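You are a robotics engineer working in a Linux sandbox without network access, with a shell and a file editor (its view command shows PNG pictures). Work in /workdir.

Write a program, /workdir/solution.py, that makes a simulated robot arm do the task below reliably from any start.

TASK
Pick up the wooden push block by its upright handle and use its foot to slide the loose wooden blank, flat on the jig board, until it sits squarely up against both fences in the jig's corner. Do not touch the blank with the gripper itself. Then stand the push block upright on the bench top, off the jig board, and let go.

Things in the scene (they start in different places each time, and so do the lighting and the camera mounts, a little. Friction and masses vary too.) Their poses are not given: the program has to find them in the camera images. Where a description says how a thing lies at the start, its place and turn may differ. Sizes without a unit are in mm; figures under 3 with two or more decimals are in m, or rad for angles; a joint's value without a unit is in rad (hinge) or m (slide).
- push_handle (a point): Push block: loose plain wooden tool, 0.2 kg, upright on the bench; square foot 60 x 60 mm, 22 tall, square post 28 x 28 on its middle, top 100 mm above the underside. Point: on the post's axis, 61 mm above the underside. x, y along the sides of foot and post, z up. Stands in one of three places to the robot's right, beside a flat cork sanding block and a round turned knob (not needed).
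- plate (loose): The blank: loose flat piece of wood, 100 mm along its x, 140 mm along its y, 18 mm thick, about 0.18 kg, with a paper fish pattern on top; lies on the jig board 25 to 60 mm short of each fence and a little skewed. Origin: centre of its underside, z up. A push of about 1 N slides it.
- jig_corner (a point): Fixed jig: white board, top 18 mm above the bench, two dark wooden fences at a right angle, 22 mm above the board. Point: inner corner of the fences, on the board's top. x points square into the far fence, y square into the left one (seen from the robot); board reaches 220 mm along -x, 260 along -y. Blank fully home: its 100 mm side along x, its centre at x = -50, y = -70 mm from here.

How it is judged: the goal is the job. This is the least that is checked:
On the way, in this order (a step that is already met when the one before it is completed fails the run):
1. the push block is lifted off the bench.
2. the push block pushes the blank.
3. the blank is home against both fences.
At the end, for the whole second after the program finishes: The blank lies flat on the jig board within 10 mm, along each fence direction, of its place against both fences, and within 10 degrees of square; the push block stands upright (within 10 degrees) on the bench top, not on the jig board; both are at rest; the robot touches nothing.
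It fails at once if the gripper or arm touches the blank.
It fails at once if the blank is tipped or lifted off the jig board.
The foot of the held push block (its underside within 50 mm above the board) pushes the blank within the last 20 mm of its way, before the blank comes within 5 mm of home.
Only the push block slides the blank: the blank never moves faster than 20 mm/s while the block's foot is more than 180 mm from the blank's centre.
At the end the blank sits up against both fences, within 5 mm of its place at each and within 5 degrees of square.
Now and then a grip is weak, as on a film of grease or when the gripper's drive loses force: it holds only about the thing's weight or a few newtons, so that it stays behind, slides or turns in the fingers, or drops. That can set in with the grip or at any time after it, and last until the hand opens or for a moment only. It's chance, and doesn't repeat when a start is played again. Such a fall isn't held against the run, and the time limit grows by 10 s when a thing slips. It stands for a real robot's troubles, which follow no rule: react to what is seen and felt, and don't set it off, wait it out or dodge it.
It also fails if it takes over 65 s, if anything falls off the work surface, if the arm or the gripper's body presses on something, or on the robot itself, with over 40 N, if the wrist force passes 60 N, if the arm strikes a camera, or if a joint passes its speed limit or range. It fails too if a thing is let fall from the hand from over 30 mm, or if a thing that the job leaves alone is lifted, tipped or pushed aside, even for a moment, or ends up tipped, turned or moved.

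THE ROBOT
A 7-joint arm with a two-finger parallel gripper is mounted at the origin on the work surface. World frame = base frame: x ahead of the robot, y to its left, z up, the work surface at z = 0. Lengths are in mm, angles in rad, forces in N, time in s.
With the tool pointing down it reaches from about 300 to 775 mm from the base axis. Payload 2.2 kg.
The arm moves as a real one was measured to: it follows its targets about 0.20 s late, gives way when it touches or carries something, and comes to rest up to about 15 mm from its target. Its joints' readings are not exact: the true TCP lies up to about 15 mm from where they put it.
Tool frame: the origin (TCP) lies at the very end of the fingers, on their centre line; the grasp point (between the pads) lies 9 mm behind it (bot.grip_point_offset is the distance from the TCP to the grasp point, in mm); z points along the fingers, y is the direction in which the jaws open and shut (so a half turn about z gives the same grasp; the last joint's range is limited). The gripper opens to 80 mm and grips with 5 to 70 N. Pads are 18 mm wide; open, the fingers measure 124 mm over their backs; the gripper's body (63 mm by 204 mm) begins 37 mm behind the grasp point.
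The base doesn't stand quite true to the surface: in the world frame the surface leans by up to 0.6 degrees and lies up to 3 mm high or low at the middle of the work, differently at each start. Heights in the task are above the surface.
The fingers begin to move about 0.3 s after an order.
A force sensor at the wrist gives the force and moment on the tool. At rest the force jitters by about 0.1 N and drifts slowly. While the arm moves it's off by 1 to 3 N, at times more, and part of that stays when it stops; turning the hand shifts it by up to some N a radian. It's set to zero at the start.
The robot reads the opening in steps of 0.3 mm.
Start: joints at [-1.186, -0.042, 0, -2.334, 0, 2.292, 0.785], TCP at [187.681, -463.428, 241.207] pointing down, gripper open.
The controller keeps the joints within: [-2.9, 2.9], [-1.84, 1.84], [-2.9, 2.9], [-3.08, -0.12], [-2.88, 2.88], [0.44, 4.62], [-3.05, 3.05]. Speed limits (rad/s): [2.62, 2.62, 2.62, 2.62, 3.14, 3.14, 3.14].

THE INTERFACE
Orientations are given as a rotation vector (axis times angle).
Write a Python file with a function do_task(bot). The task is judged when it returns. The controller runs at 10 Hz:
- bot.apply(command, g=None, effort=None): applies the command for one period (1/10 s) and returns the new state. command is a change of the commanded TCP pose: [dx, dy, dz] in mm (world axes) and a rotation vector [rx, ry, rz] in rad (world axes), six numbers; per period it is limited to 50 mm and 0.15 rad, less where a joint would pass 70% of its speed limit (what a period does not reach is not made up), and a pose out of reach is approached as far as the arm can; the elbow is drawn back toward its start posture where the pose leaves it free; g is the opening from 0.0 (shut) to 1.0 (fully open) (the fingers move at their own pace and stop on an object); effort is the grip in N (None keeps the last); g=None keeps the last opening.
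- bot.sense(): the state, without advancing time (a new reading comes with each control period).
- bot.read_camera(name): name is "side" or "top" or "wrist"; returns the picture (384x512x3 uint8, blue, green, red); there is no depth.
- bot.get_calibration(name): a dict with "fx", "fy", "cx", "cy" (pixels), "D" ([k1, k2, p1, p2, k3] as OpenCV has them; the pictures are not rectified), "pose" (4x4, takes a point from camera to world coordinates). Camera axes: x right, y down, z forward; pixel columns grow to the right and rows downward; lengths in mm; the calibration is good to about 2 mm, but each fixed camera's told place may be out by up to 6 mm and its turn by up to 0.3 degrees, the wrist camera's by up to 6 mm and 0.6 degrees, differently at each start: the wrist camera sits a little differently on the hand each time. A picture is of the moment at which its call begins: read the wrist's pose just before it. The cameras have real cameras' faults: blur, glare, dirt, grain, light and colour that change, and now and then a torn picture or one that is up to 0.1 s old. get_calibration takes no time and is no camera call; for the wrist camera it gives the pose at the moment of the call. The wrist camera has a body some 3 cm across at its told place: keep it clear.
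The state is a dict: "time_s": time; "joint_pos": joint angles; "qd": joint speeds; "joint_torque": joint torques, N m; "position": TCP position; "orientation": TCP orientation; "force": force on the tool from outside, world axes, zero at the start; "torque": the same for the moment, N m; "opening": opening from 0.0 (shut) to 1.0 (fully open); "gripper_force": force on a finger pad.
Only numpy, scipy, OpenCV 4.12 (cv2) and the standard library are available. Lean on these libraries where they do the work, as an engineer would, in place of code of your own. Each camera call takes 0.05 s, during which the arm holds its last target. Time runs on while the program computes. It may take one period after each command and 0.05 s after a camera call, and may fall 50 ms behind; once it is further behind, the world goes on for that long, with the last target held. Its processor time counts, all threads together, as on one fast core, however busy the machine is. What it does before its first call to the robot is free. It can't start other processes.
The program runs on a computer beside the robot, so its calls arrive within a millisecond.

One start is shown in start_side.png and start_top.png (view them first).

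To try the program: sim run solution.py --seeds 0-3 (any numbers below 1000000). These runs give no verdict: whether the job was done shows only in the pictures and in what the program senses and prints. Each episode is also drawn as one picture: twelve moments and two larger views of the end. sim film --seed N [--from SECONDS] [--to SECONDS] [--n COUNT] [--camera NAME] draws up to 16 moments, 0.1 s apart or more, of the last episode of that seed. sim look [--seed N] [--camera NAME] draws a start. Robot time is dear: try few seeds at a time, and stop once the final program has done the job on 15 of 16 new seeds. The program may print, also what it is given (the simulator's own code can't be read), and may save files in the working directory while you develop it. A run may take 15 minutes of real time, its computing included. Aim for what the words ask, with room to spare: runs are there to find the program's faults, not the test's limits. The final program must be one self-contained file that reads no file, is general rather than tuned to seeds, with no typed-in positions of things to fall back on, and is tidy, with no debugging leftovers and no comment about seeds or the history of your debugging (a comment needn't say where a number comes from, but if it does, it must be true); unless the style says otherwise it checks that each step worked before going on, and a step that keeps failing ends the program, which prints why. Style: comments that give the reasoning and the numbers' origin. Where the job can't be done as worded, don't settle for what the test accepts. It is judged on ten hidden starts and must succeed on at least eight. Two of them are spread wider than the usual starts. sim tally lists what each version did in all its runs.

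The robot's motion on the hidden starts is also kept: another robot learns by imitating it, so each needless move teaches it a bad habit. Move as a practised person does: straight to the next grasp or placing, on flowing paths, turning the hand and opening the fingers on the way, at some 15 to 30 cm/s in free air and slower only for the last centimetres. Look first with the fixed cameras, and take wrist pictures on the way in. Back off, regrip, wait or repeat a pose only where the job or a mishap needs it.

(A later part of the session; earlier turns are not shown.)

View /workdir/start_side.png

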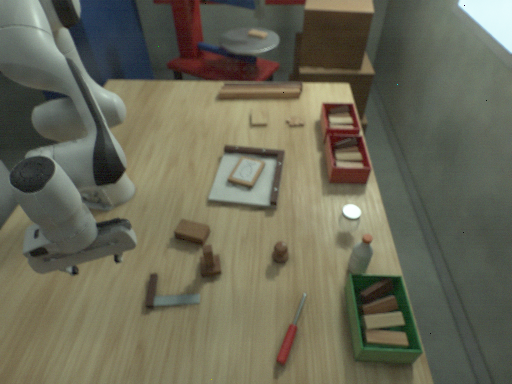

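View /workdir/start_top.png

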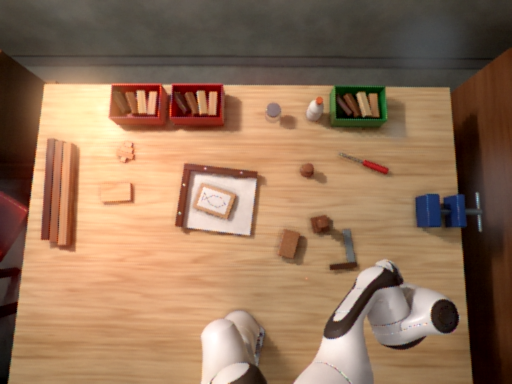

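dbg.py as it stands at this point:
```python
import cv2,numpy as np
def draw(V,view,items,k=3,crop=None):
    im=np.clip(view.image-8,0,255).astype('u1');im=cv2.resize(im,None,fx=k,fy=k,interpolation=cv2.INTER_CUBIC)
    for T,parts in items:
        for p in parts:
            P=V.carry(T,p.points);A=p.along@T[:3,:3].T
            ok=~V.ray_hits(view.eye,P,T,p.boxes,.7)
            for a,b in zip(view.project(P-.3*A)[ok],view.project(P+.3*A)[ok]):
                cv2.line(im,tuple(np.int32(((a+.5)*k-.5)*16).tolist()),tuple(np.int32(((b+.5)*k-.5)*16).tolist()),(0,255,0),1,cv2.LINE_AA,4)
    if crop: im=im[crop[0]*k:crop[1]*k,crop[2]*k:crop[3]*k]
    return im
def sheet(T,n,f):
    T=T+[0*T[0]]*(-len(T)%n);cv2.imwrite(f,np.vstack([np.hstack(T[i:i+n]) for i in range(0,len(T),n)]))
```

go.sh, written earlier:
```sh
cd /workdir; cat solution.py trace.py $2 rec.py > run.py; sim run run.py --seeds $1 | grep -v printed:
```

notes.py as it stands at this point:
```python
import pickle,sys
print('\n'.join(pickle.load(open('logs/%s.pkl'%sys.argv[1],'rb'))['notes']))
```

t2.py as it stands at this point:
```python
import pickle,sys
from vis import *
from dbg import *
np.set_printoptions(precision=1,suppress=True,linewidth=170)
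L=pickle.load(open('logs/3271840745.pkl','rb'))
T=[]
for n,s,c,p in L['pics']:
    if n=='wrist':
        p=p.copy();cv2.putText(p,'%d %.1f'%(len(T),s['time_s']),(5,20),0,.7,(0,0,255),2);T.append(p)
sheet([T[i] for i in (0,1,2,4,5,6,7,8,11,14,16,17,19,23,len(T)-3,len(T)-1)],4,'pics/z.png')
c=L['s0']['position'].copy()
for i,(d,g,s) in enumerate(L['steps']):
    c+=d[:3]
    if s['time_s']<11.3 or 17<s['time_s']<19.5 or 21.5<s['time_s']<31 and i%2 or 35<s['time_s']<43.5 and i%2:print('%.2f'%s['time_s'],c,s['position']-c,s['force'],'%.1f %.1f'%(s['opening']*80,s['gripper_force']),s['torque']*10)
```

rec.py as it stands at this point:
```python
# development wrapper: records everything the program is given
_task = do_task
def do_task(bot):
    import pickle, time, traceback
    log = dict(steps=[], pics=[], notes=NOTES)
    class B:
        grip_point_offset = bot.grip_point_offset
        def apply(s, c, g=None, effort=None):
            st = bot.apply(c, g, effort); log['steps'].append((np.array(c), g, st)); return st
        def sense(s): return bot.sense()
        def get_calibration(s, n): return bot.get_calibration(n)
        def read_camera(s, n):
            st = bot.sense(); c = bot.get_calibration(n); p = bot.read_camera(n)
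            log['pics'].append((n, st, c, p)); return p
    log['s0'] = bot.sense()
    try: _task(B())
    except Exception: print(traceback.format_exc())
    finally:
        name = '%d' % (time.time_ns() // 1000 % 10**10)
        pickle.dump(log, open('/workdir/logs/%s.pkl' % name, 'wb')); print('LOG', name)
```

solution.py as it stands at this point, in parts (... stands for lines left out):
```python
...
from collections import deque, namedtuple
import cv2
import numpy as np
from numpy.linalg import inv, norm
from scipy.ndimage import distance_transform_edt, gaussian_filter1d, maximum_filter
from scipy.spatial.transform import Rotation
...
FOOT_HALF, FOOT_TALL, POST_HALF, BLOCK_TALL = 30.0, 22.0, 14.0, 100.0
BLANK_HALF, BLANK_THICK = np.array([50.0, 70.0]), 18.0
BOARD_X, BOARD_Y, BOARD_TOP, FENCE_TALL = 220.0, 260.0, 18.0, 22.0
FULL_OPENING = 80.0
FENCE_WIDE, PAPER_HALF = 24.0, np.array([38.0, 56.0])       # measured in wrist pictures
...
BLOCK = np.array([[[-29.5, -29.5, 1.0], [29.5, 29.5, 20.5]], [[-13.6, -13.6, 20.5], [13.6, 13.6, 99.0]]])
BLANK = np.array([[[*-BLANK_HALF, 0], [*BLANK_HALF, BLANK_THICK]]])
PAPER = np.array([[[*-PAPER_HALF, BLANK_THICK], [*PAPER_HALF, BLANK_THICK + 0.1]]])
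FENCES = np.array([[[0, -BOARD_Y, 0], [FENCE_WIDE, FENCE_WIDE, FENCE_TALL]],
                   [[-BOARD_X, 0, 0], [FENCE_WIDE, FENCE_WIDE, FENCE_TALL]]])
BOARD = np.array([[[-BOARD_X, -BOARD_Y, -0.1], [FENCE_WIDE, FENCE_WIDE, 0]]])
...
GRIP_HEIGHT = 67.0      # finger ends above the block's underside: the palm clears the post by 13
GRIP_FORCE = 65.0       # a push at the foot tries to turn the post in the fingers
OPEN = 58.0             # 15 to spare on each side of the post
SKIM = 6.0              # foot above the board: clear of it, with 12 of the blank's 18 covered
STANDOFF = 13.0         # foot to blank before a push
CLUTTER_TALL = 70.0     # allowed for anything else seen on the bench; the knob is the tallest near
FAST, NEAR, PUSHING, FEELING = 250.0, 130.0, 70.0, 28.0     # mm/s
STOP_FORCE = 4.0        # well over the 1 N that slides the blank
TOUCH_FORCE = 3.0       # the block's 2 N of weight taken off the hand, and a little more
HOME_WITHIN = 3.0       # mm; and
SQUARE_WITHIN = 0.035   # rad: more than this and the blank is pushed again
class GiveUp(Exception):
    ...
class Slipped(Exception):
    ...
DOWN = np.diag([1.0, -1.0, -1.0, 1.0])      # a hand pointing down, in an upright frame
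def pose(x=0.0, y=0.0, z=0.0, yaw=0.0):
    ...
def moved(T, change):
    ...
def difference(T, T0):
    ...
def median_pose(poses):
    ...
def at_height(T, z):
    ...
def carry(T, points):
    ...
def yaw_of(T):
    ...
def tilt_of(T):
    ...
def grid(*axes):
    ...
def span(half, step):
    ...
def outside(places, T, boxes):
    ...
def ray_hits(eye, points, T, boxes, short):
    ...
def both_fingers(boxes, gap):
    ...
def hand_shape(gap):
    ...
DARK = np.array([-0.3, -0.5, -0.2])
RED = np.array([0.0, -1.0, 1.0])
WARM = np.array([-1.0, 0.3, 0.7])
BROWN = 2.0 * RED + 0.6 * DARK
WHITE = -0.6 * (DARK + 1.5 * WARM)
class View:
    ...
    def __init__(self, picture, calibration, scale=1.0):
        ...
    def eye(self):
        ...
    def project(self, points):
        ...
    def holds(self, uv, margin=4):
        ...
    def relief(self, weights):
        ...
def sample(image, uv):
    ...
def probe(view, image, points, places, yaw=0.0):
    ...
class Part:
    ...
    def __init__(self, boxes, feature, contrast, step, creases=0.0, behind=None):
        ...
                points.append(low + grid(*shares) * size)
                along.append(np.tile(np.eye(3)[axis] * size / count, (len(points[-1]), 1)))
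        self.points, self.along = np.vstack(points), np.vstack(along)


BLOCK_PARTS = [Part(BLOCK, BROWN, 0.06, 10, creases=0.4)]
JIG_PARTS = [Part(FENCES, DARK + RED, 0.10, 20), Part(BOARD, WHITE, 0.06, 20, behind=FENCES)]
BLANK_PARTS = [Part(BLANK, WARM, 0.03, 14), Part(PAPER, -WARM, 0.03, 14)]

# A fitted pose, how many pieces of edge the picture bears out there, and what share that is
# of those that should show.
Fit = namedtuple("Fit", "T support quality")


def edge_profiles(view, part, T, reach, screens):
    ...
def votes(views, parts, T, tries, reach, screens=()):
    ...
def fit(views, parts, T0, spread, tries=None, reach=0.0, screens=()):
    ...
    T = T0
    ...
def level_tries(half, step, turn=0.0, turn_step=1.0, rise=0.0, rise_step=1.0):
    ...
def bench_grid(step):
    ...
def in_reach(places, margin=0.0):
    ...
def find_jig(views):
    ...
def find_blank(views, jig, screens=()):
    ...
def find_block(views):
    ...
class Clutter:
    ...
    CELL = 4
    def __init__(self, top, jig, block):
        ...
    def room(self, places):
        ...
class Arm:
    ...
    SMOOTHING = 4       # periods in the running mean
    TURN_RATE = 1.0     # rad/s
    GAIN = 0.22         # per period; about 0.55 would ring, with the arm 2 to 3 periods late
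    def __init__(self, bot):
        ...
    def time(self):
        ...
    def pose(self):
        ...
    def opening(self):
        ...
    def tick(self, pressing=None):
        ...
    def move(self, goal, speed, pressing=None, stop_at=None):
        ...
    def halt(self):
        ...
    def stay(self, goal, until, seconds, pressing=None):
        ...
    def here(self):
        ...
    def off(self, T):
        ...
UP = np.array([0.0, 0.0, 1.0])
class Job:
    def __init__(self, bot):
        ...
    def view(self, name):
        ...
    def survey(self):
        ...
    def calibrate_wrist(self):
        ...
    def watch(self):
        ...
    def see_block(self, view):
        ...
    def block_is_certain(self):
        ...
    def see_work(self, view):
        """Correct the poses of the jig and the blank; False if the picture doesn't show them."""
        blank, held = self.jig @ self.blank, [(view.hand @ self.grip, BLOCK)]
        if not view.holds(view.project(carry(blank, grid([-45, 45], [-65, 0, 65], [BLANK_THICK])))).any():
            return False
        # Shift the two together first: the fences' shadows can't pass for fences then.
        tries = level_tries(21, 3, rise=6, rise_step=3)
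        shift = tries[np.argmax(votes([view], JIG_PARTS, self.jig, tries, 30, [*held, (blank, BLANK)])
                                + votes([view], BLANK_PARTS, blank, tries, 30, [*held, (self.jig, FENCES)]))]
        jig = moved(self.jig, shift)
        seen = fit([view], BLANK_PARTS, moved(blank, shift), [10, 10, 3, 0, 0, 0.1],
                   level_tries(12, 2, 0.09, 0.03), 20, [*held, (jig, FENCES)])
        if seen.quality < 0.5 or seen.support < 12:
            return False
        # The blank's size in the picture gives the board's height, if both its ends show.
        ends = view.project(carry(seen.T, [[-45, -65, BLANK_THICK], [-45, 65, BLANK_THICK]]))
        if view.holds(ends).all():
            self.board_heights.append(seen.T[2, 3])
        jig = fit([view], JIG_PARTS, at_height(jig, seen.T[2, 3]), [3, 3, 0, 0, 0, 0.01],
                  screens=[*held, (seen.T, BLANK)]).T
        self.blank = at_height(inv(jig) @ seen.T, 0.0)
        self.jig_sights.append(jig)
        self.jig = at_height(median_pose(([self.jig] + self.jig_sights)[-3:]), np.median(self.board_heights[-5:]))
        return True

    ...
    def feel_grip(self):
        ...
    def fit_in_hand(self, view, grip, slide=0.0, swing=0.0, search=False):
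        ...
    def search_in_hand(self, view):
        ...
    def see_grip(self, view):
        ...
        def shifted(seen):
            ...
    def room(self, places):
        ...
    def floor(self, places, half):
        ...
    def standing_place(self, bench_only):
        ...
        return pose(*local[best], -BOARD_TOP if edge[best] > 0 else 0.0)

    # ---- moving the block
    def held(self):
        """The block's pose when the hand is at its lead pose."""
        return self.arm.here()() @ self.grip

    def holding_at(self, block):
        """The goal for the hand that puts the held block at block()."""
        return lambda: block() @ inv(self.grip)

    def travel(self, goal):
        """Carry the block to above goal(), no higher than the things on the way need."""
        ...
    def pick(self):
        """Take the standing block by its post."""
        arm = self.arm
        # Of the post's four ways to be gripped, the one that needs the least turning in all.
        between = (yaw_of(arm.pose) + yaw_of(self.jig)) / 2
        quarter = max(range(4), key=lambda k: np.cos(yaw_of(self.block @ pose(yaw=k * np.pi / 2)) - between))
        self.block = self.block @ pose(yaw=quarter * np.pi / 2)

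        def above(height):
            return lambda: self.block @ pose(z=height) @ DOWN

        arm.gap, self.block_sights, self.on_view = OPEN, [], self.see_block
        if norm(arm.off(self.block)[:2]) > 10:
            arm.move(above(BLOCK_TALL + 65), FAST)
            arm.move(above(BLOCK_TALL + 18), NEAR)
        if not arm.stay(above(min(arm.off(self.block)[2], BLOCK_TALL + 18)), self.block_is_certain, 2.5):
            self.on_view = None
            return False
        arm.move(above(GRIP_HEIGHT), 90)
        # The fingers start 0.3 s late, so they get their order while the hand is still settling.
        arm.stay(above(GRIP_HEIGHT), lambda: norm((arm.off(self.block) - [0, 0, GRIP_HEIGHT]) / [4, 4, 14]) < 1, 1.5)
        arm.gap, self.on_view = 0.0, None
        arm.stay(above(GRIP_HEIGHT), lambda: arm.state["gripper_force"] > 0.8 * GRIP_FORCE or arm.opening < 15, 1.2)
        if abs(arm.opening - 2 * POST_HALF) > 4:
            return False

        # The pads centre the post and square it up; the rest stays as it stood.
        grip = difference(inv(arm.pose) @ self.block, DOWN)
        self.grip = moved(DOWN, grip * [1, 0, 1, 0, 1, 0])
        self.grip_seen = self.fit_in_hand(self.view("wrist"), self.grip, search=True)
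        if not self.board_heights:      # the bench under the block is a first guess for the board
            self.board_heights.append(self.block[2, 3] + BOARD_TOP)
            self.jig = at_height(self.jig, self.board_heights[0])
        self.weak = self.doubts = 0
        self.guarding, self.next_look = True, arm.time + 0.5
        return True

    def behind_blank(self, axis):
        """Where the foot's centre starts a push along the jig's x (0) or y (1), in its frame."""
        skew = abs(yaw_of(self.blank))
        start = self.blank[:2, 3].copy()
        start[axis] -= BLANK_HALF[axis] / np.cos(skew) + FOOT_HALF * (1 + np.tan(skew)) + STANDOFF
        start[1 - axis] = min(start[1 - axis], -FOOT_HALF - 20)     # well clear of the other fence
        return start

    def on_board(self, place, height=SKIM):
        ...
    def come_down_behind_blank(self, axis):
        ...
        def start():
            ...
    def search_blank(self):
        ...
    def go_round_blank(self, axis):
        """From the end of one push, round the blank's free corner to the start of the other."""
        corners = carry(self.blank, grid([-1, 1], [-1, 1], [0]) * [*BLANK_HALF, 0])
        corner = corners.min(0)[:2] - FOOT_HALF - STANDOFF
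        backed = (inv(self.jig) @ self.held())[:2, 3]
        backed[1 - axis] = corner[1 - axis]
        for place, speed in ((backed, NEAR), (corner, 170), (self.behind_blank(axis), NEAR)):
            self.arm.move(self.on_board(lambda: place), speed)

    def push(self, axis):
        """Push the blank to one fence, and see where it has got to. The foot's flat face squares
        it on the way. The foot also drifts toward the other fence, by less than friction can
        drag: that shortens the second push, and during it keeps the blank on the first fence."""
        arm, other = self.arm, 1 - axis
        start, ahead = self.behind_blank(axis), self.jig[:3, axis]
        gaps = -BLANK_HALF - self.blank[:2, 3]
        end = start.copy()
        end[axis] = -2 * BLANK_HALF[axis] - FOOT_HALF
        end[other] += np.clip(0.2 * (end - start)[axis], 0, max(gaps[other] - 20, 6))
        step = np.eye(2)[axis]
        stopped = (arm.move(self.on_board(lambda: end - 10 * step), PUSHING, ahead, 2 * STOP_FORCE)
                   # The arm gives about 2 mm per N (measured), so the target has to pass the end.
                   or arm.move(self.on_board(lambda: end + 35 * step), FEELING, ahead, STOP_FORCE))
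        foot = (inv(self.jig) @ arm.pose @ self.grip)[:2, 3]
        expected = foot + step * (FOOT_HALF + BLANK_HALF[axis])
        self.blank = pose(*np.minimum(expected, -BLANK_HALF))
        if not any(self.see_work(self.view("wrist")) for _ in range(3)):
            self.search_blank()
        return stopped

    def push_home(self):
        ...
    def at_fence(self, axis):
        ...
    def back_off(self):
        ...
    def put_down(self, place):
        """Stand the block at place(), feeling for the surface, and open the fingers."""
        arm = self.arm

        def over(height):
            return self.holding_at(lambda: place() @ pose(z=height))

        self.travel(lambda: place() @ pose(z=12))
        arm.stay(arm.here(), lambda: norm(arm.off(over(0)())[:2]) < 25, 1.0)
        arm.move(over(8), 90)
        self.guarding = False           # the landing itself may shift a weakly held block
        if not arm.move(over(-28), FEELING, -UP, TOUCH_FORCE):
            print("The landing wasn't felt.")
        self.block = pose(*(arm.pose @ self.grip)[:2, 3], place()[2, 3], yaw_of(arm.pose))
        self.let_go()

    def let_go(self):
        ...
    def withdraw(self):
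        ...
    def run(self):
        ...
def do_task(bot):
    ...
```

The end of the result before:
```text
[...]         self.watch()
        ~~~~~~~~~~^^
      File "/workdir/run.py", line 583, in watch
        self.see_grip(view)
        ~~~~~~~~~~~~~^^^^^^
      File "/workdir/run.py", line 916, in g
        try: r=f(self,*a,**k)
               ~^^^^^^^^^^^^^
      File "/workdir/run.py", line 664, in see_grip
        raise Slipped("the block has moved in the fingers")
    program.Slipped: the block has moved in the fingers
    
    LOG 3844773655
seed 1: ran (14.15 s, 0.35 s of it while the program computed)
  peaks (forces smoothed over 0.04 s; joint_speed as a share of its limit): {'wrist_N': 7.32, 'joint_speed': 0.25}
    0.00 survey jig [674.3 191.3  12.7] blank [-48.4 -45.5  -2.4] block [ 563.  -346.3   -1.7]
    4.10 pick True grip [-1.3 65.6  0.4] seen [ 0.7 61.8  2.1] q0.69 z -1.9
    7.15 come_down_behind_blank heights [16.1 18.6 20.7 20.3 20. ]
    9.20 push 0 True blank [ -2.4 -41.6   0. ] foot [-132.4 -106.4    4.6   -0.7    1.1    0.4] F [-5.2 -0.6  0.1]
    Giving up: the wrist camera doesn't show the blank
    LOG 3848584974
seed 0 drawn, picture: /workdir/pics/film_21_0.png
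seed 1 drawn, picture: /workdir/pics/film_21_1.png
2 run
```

```bash
cd /workdir; python3 notes.py 3844773655; python3 notes.py 3848584974; cat > wp.py <<'E'
import pickle,sys,cv2
from dbg import *
L=pickle.load(open('logs/%s.pkl'%sys.argv[1],'rb'));a,b=float(sys.argv[2]),float(sys.argv[3])
T=[]
for n,s,c,p in L['pics']:
    if n=='wrist' and a<=s['time_s']<=b:
        p=cv2.resize(p,None,fx=.625,fy=.625,interpolation=cv2.INTER_AREA);cv2.putText(p,'%.2f'%(s['time_s']),(5,20),0,.7,(0,0,255),2);T.append(p)
sheet(T[::len(T)//31+1],6,sys.argv[4] if len(sys.argv)>4 else 'pics/z.png')
E
python3 wp.py 3844773655 4.3 20; python3 wp.py 3848584974 4 20 pics/z2.png
```

View /workdir/pics/z.png

View /workdir/pics/z2.png

```text
0.00 survey jig [627.6 214.8 -14.1] blank [-32.7 -26.7   6.8] block [ 536.6 -136.9  -24.1] cpu 566
0.00 calibrate_wrist [-4.8  1.6 -1.6] cpu 14
0.58 see_block 0  hand [-185.1 -440.6  241.3] cpu 0
0.83 see_block 0  hand [-180.5 -433.4  239.6] cpu 0
1.08 see_block 0  hand [-159.5 -393.3  228.4] cpu 4
1.33 see_block 0  hand [-131.8 -330.9  217.1] cpu 0
1.58 see_block 0  hand [-110.1 -272.4  208.9] cpu 0
1.83 see_block 0  hand [ -91.2 -214.8  204.8] cpu 0
2.08 see_block 0  hand [ -74.8 -156.1  195.6] cpu 0
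2.33 see_block 1 [ 542.7 -145.2    1.4   -0.    -0.   -26.1] hand [-60.  -96.  185.5] cpu 16
2.58 see_block 2 [ 544.  -147.9    6.9    0.    -0.   -26.4] hand [-39.6 -40.7 174. ] cpu 8
2.83 see_block 3 [ 545.9 -145.1    0.5    0.    -0.   -26.7] hand [-20.4  -6.1 160.5] cpu 12
3.08 see_block 4 [ 543.4 -147.4    4.6    0.    -0.   -27.4] hand [ -9.7   1.1 132.2] cpu 12
3.33 see_block 5 [ 542.5 -147.     3.8    0.    -0.   -27.3] hand [ -4.8  -2.2 110.7] cpu 13
3.58 see_block 6 [ 542.1 -146.8    2.     0.    -0.   -27. ] hand [-1.6 -1.  92.9] cpu 12
3.83 see_block 7 [ 541.2 -146.3    1.4    0.    -0.   -27. ] hand [-0.  -0.1 77.4] cpu 16
4.58 fit_in_hand [-2.9 -0.4 68.4  0.  -0.1 -0. ] 0.74 20 cpu 8
4.58 pick True grip [-2.6 68.4 -0.2] seen [-2.9 68.4 -0.1] q0.74 z 2.0 cpu 249
5.13 fit_in_hand [-3.5 -0.6 68.8  0.1 -0.2 -0.1] 0.82 23 cpu 4
5.13 see_work False  bl [-32.7 -26.7   6.8] foot [  10.  -373.    -0.2   -0.4   -0.4  -13.6] cpu 0
5.38 fit_in_hand [-3.6 -0.8 67.7  0.1 -0.3 -0. ] 0.84 23 cpu 4
5.38 see_work False  bl [-32.7 -26.7   6.8] foot [  12.4 -368.6   46.2   -0.6   -0.8  -13.5] cpu 0
5.63 fit_in_hand [-4.2 -0.4 70.1  0.1 -0.7 -0.1] 0.77 21 cpu 8
5.63 see_work False  bl [-32.7 -26.7   6.8] foot [  -5.6 -335.7   61.6   -0.3   -0.5  -11. ] cpu 16
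5.88 fit_in_hand [-4.  -0.7 68.5  0.1 -0.5 -0.1] 0.86 24 cpu 8
5.88 see_work False  bl [-32.7 -26.7   6.8] foot [ -44.6 -283.6   55.7   -0.3    1.    -8. ] cpu 20
6.13 fit_in_hand [-4.1 -0.5 68.3  0.1 -0.6 -0. ] 0.81 22 cpu 3
6.13 see_work True [635.6 210.   22.9 -13.4] bl [-33.5 -28.4   8.1] foot [ -88.  -228.8   50.4   -0.4    1.1   -5.8] cpu 28
6.38 fit_in_hand [-3.9 -0.9 68.4  0.1 -0.5 -0.1] 0.84 23 cpu 4
6.38 see_work True [638.5 213.2  26.4 -13.2] bl [-35.  -29.9   6.7] foot [-129.3 -177.9   42.7   -0.4    0.9   -3.8] cpu 32
6.63 fit_in_hand [-3.9 -0.8 68.5  0.1 -0.6 -0.1] 0.88 24 cpu 4
6.63 see_work True [638.2 219.   28.9 -12.7] bl [-33.3 -32.    6.9] foot [-165.4 -131.2   35.    -0.3    0.8   -1.8] cpu 20
6.88 fit_in_hand [-4.2 -0.7 68.8  0.1 -0.7 -0.1] 0.84 23 cpu 4
6.88 see_work True [638.7 217.   26.7 -12.7] bl [-34.9 -29.3   6.4] foot [-184.  -108.    31.7   -0.2    0.6   -0.9] cpu 28
7.13 fit_in_hand [-4.1 -0.7 68.6  0.1 -0.6 -0.1] 0.85 24 cpu 4
7.13 see_work True [638.8 217.5  26.4 -12.6] bl [-34.9 -29.8   6.3] foot [-186.7 -105.    28.7    0.1    0.3   -0.8] cpu 24
7.38 fit_in_hand [-4.1 -0.6 69.   0.1 -0.7 -0.1] 0.85 23 cpu 4
7.38 see_work True [638.1 217.8  26.4 -12.7] bl [-34.3 -29.8   6.6] foot [-185.9 -104.7   17.7    0.4    0.2   -0.9] cpu 24
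7.38 come_down_behind_blank heights [20.  26.4 28.9 26.7 26.4 26.4] cpu 344
7.63 fit_in_hand [-4.1 -0.6 69.3  0.1 -0.6 -0.1] 0.77 21 cpu 0
8.08 fit_in_hand [-4.  -0.6 69.3  0.1 -0.6 -0.1] 0.72 20 cpu 4
8.53 fit_in_hand [-4.2 -0.5 69.5  0.1 -0.7 -0. ] 0.81 22 cpu 4
8.98 fit_in_hand [-5.1 -0.5 69.8  0.1 -1.6 -0. ] 0.74 20 cpu 4
9.13 see_work True [639.1 210.5  26.6 -12.9] bl [ -4.  -24.7   0.5] foot [-132.3  -90.7    3.6   -0.7    0.5    0. ] cpu 32
9.13 push 0 True blank [ -4.  -24.7   0.5] foot [-132.3  -90.7    3.6   -0.7    0.5    0. ] F [-6.   0.8 -0.9] cpu 105
9.38 fit_in_hand [-5.2 -0.5 69.6  0.1 -1.6 -0. ] 0.81 22 cpu 4
9.83 fit_in_hand [-5.7 -0.6 68.6  0.1 -2.2 -0. ] 0.80 22 cpu 4
10.28 fit_in_hand [-4.3 -0.7 69.   0.1 -0.9 -0. ] 0.71 20 cpu 4
10.73 fit_in_hand [-5.5 -0.7 69.2  0.1 -1.7 -0.1] 0.76 21 cpu 4
11.18 fit_in_hand [-1.  -0.6 69.7  0.   1.4 -0.1] 0.24 7 cpu 4
11.33 fit_in_hand [-5.9 -0.1 72.2  0.1 -2.3 -0. ] 0.14 4 cpu 4
0.00 survey jig [674.3 191.3  12.7] blank [-48.4 -45.5  -2.4] block [ 563.  -346.3   -1.7] cpu 421
0.00 calibrate_wrist [-4.  -4.6 -0.9] cpu 11
0.60 see_block 0  hand [-371.7 -128.2  241.2] cpu 0
0.85 see_block 0  hand [-363.1 -124.2  240.2] cpu 0
1.10 see_block 0  hand [-321.5 -104.   231.9] cpu 0
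1.35 see_block 0  hand [-260.4  -78.6  220.1] cpu 0
1.60 see_block 0  hand [-203.8  -58.2  208.9] cpu 0
1.85 see_block 0  hand [-148.   -39.6  197.9] cpu 4
2.10 see_block 1 [ 571.3 -364.1   10.6   -0.     0.    -2.8] hand [-98.8  -5.8 175.4] cpu 12
2.35 see_block 2 [ 572.3 -363.9    5.8   -0.    -0.    -2. ] hand [-46.   11.6 164. ] cpu 8
2.60 see_block 3 [ 569.8 -362.7   -2.6   -0.     0.    -1.6] hand [-11.4  12.8 148.6] cpu 12
2.85 see_block 4 [ 569.3 -362.    -1.9   -0.     0.    -2.2] hand [ -2.4   1.5 129.2] cpu 12
3.10 see_block 5 [ 569.2 -361.6   -1.6   -0.    -0.    -2.5] hand [ -1.9  -1.5 101.8] cpu 16
3.35 see_block 6 [ 569.9 -361.6   -2.8   -0.     0.    -1.2] hand [-1.  -1.1 78. ] cpu 12
4.10 fit_in_hand [ 0.7  0.7 61.8 -0.1  2.1 -0. ] 0.69 19 cpu 4
4.10 pick True grip [-1.3 65.6  0.4] seen [ 0.7 61.8  2.1] q0.69 z -1.9 cpu 210
4.65 fit_in_hand [ 0.2  0.6 62.5 -0.3  1.8 -0. ] 0.81 22 cpu 4
4.65 see_work False  bl [-48.4 -45.5  -2.4] foot [-219.5 -524.     5.5   -0.9   -1.1  -14.7] cpu 4
4.90 fit_in_hand [ 0.2  0.6 62.1 -0.2  1.9 -0. ] 0.89 24 cpu 4
4.90 see_work False  bl [-48.4 -45.5  -2.4] foot [-214.2 -520.1   53.4   -1.1   -1.4  -14.4] cpu 0
5.15 fit_in_hand [ 0.3  0.5 62.1 -0.2  2.  -0. ] 0.89 25 cpu 4
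5.15 see_work False  bl [-48.4 -45.5  -2.4] foot [-210.5 -481.3   65.2   -0.5   -0.6  -12.1] cpu 0
5.40 fit_in_hand [ 0.2  0.5 62.  -0.2  1.8 -0. ] 0.86 24 cpu 4
5.40 see_work False  bl [-48.4 -45.5  -2.4] foot [-205.8 -417.6   57.6    0.3    0.2   -9.3] cpu 0
5.65 fit_in_hand [ 0.1  0.6 62.  -0.2  1.8 -0. ] 0.86 24 cpu 8
5.65 see_work False  bl [-48.4 -45.5  -2.4] foot [-201.8 -352.2   51.2    0.5    0.3   -7.2] cpu 0
5.90 fit_in_hand [ 0.2  0.5 62.1 -0.2  1.8 -0. ] 0.86 24 cpu 4
5.90 see_work False  bl [-48.4 -45.5  -2.4] foot [-199.1 -288.    46.2    0.7    0.3   -5.1] cpu 16
6.15 fit_in_hand [ 0.2  0.5 62.2 -0.2  1.9 -0. ] 0.91 25 cpu 4
6.15 see_work True [683.4 184.8  17.2  13.3] bl [-49.1 -42.8  -3. ] foot [-201.2 -218.4   40.9    0.8    0.3   -3.4] cpu 20
6.40 fit_in_hand [ 0.1  0.5 62.4 -0.2  1.7 -0. ] 0.89 24 cpu 4
6.40 see_work True [684.9 186.6  18.6  13.5] bl [-49.3 -43.7  -2.5] foot [-203.1 -152.2   34.5    1.     0.4   -1.7] cpu 20
6.65 fit_in_hand [-0.   0.5 62.5 -0.2  1.7 -0. ] 0.90 25 cpu 0
6.65 see_work True [687.  189.6  20.7  13.2] bl [-50.4 -46.8  -2.2] foot [-202.2 -113.2   30.2    1.     0.4   -0.4] cpu 24
6.90 fit_in_hand [ 0.   0.6 62.7 -0.2  1.7 -0. ] 0.90 25 cpu 4
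6.90 see_work True [686.5 188.6  20.3  13.3] bl [-50.  -46.   -2.3] foot [-204.1 -108.6   27.5    0.9    0.1   -0.2] cpu 24
7.15 fit_in_hand [-0.1  0.6 62.7 -0.2  1.6  0. ] 0.90 25 cpu 4
7.15 see_work True [685.8 188.7  20.   13.4] bl [-49.6 -46.   -2.3] foot [-204.4 -116.1   18.9    0.4   -0.1   -0.4] cpu 24
7.15 come_down_behind_blank heights [16.1 18.6 20.7 20.3 20. ] cpu 289
7.40 fit_in_hand [-0.3  0.5 63.  -0.2  1.4 -0. ] 0.88 24 cpu 4
7.85 fit_in_hand [ 1.9  0.6 63.  -0.2  3.3  0. ] 0.63 17 cpu 4
8.30 fit_in_hand [-0.7  0.6 63.3 -0.2  1.3 -0. ] 0.71 20 cpu 4
8.75 fit_in_hand [-0.8  0.6 62.8 -0.2  1.2 -0. ] 0.71 19 cpu 4
9.20 fit_in_hand [-1.9  0.6 62.9 -0.2  0.1 -0. ] 0.70 19 cpu 4
9.20 see_work True [688.4 187.4  19.7  13.4] bl [ -2.4 -41.6   0. ] foot [-132.4 -106.4    4.6   -0.7    1.1    0.4] cpu 24
9.20 push 0 True blank [ -2.4 -41.6   0. ] foot [-132.4 -106.4    4.6   -0.7    1.1    0.4] F [-5.2 -0.6  0.1] cpu 112
9.60 fit_in_hand [-2.2  0.6 63.2 -0.2 -0.1 -0. ] 0.73 20 cpu 4
10.05 fit_in_hand [-1.8  0.5 63.1 -0.1  0.2 -0.1] 0.71 20 cpu 4
10.50 fit_in_hand [-0.   0.5 62.9 -0.2  1.7 -0. ] 0.80 22 cpu 4
10.95 fit_in_hand [-0.   0.4 63.  -0.2  1.7 -0. ] 0.86 24 cpu 4
11.40 fit_in_hand [-0.1  0.5 62.5 -0.2  1.7  0. ] 0.77 21 cpu 4
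11.85 fit_in_hand [-3.8  0.4 62.5 -0.2 -1.9 -0. ] 0.68 19 cpu 8
12.30 fit_in_hand [-3.7  0.5 62.1 -0.2 -1.8 -0. ] 0.68 17 cpu 4
12.55 see_work False  bl [ 0.  -4.2  0. ] foot [ -42.7 -174.2    2.9   -0.    -0.2    0. ] cpu 16
12.55 see_work False  bl [ 0.  -4.2  0. ] foot [ -42.7 -174.2    2.9   -0.    -0.2    0. ] cpu 12
12.55 see_work False  bl [ 0.  -4.2  0. ] foot [ -42.7 -174.2    2.9   -0.    -0.2    0. ] cpu 20
12.55 see_work False  bl [-2.3 -5.8  0. ] foot [ -42.7 -174.2    2.9   -0.    -0.2    0. ] cpu 16
12.55 see_work False  bl [-2.3 -5.8  0. ] foot [ -42.7 -174.2    2.9   -0.    -0.2    0. ] cpu 12
12.55 see_work False  bl [-2.3 -5.8  0. ] foot [ -42.7 -174.2    2.9   -0.    -0.2    0. ] cpu 12
```

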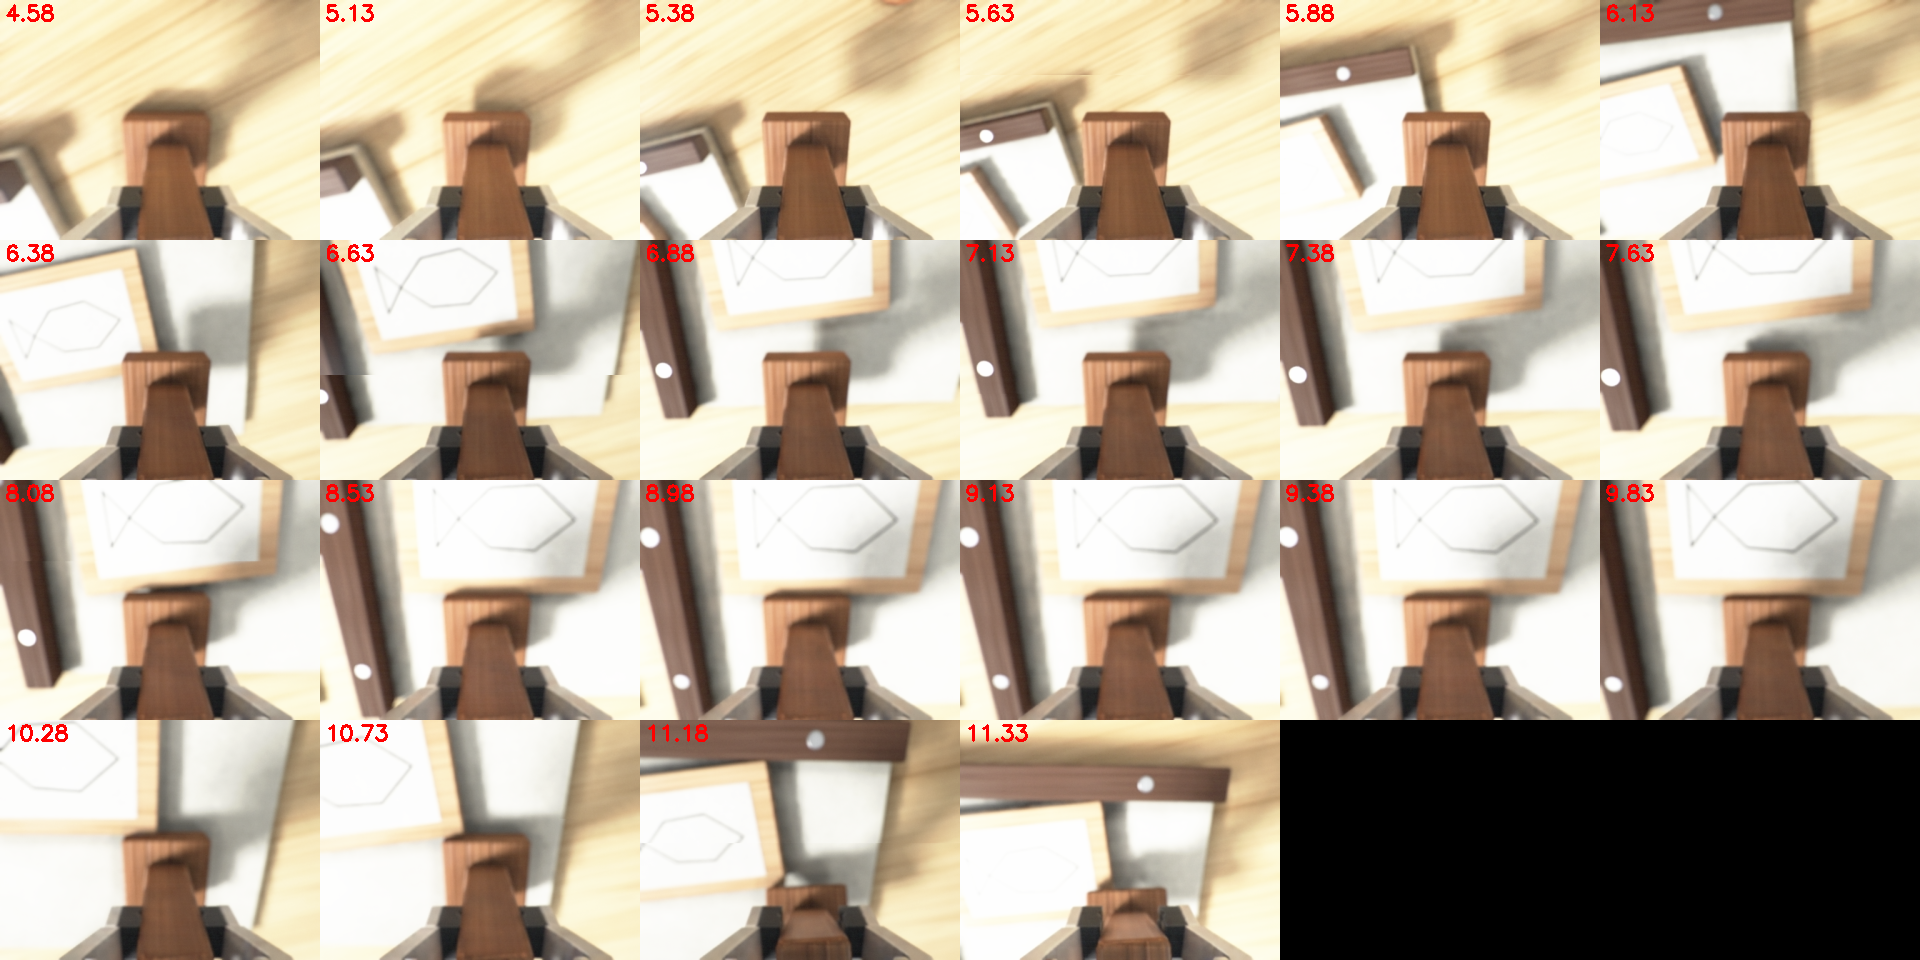

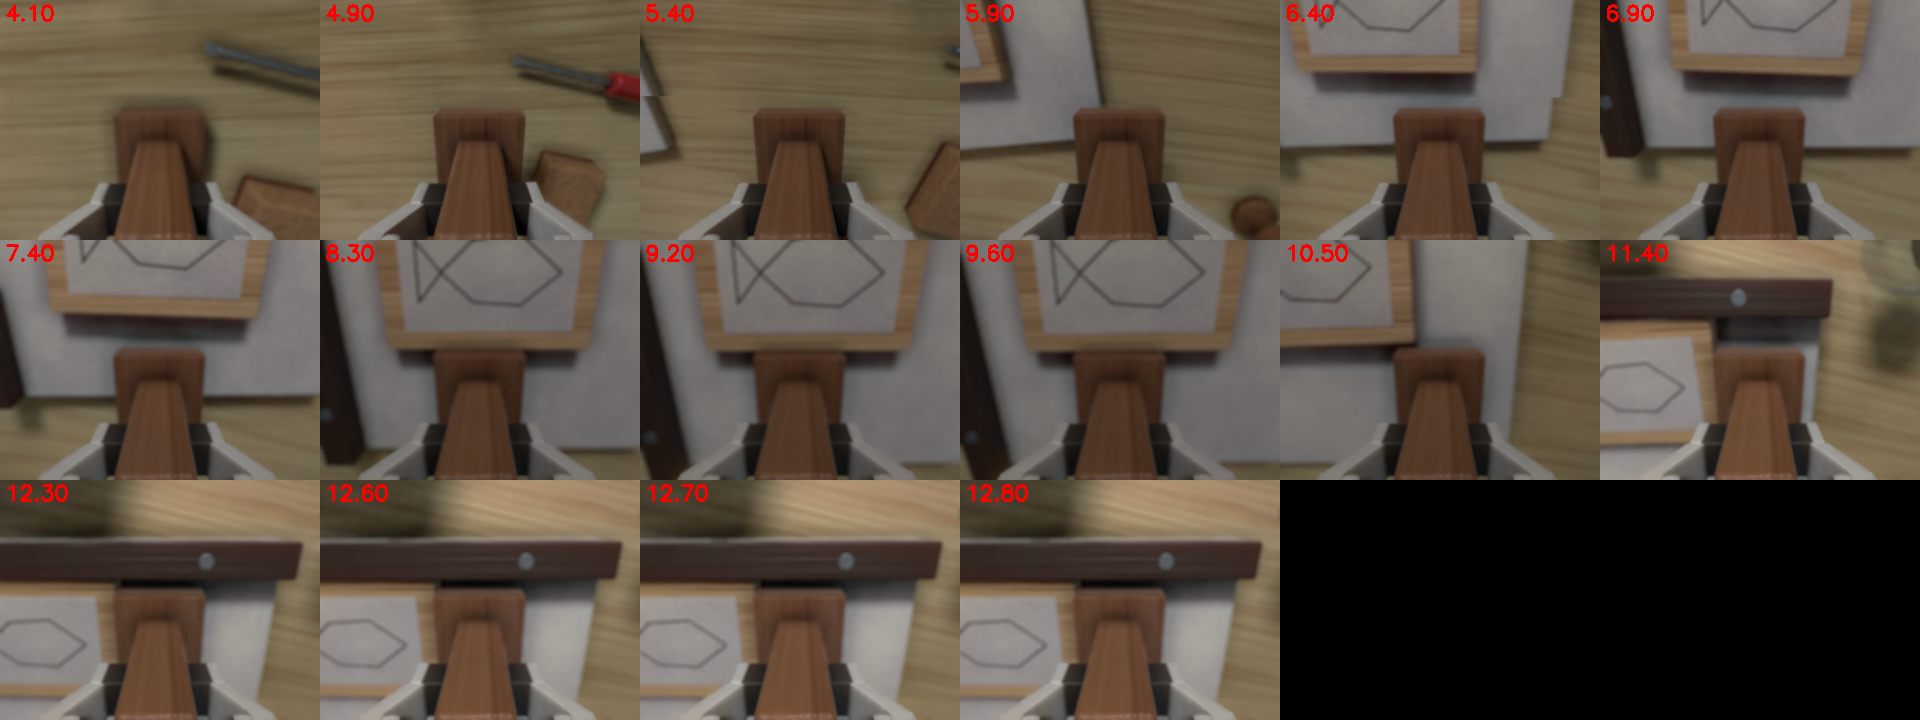

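```bash
cd /workdir; python3 - <<'E'
s=open('solution.py').read()
def rep(a,b):
    global s
    assert s.count(a)==1,(s.count(a),a); s=s.replace(a,b)
a=s.index('        corners = carry(self.blank, grid([-1, 1], [-1, 1], [0])');b=s.index('    def push(self')
s=s[:a]+'''        arm = self.arm
        clear = carry(self.blank, grid([-1, 1], [-1, 1], [0]) * [*BLANK_HALF, 0]).min(0)[:2] - FOOT_HALF
        # Wide on the robot's side, where the bench is bare; other things may stand on the right.
        corner = clear - [26, 17]
        backed = self.foot()[:2, 3]
        backed[1 - axis] = corner[1 - axis]
        arm.move(self.on_board(lambda: backed), NEAR)
        arm.move(self.on_board(lambda: corner), 170)
        # The hand trails the lead and would cut the corner: turn in once it is nearly past.
        arm.stay(self.on_board(lambda: corner), lambda: self.foot()[axis, 3] < clear[axis] + 4, 1.5)
        arm.move(self.on_board(lambda: self.behind_blank(axis)), 150)

'''+s[b:]
rep('''    def holding_at(self''','''    def foot(self):
        """The held block's pose as it is now, in the jig's frame."""
        return inv(self.jig) @ self.arm.pose @ self.grip

    def holding_at(self''')
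rep('''        foot = (inv(self.jig) @ arm.pose @ self.grip)[:2, 3]
        expected = foot + step''','''        expected = self.foot()[:2, 3] + step''')
rep("-FOOT_HALF - 20)     #","-FOOT_HALF - 26)     #")
rep("seen.quality < 0.5 or seen.support < 12","seen.quality < 0.5 or seen.support < 9")
rep("[Part(BLANK, WARM, 0.03, 14), Part(PAPER, -WARM, 0.03, 14)]","[Part(BLANK, WARM, 0.03, 12), Part(PAPER, -WARM, 0.03, 10)]")
open('solution.py','w').write(s)
E
cat >> trace.py <<'E'
OVER=[]
_sw=Job.see_work
def _s(s,v):
    r=_sw(s,v)
    j=s.jig_sights[-1] if r else s.jig
    OVER.append((s.arm.time,r,dict(v.__dict__),j,j@s.blank,v.hand@s.grip));return r
Job.see_work=_s
E
sed -i "s/notes=NOTES)/notes=NOTES, over=OVER)/" rec.py
cat > ov.py <<'E'
import pickle,sys,cv2,solution as V
from dbg import *
T=[]
for f in sys.argv[2:]:
  L=pickle.load(open('logs/%s.pkl'%f,'rb'))
  for t,r,d,j,b,k in L['over'][-int(sys.argv[1]):]:
    v=V.View.__new__(V.View);v.__dict__=d
    p=draw(V,v,[(j,V.JIG_PARTS),(b,V.BLANK_PARTS),(k,V.BLOCK_PARTS)],2);cv2.putText(p,'%.2f %s'%(t,r),(5,20),0,.7,(0,0,255),2);T.append(p)
sheet(T,4,'pics/z.png')
E
sh go.sh 0-2 | tee out.txt; python3 ov.py 4 $(grep LOG out.txt | awk '{print $2}')
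```

View /workdir/pics/z.png

```text
seed 0: ran (14.02 s, 0.37 s of it while the program computed)
  peaks (forces smoothed over 0.04 s; joint_speed as a share of its limit): {'wrist_N': 7.7, 'joint_speed': 0.2}
    0.00 survey jig [627.6 214.8 -14.1] blank [-32.8 -26.7   6.8] block [ 536.6 -136.9  -24.1]
    4.42 pick True grip [-2.3 67.5 -0.2] seen [-3.1 69.3 -0.4] q0.75 z 3.7
    7.22 come_down_behind_blank heights [21.7 32.4 28.9 27.5 27.1 26.6]
    8.97 push 0 True blank [ -1.7 -25.    0.8] foot [-131.7  -90.6    4.2   -0.7    0.5    0.2] F [-6.1  0.6 -0.7]
    Giving up: the wrist camera doesn't show the blank
    LOG 3937627207
seed 1: ran (18.31 s, 0.31 s of it while the program computed)
  peaks (forces smoothed over 0.04 s; joint_speed as a share of its limit): {'wrist_N': 7.26, 'joint_speed': 0.25}
    0.00 survey jig [674.3 191.3  12.7] blank [-48.3 -45.4  -2.5] block [ 563.  -346.3   -1.7]
    4.06 pick True grip [-1.2 65.7  0.5] seen [ 1.  61.6  2.3] q0.69 z -2.7
    7.11 come_down_behind_blank heights [15.3 20.  20.8 20.6 20.1]
    9.16 push 0 True blank [ -2.4 -41.1   0.1] foot [-132.5 -106.7    4.4   -0.7    1.1    0.4] F [-5.4 -0.9  0.1]
    12.96 push 1 True blank [ 1.3  0.6 -0.5] foot [ -46.9 -172.6    3.1    0.    -0.1   -0. ] F [ 0.6 -4.3 -0.9]
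    15.26 release foot [-133.6 -317.9  -23.2   -0.1    0.     0.1]
    17.01 withdraw True [-132.  -319.3  -18.    -0.    -0.     0. ]
    True
    LOG 3943283718
seed 2: ran (18.84 s, 0.29 s of it while the program computed)
  peaks (forces smoothed over 0.04 s; joint_speed as a share of its limit): {'wrist_N': 8.61, 'joint_speed': 0.31}
    0.00 survey jig [608.3  91.5 -11.7] blank [-40.  -32.7 -12.2] block [ 503.4 -367.   -28. ]
    4.29 pick True grip [-1.3 66.5  0.1] seen [-0.9 66.6  0.6] q0.67 z -1.9
    7.49 come_down_behind_blank heights [16.1 22.5 23.2 23.4 23.2]
    9.29 push 0 True blank [ -4.7 -23.8   0. ] foot [-133.9  -90.7    3.    -0.2    0.8   -0.2] F [-4.6  0.5 -1. ]
    12.74 push 1 True blank [-1.1  2.2  0. ] foot [ -52.8 -168.9    4.9   -0.     0.1    0.3] F [-1.6 -4.9 -1.8]
    15.79 release foot [-283.7  -90.6  -22.6    0.    -0.3   -0.2]
    17.54 withdraw True [-279.1  -90.6  -23.2    0.    -0.    -0.3]
    True
    LOG 3943132623
seed 0 drawn, picture: /workdir/pics/film_24_0.png
seed 1 drawn, picture: /workdir/pics/film_24_1.png
seed 2 drawn, picture: /workdir/pics/film_24_2.png
3 run
```

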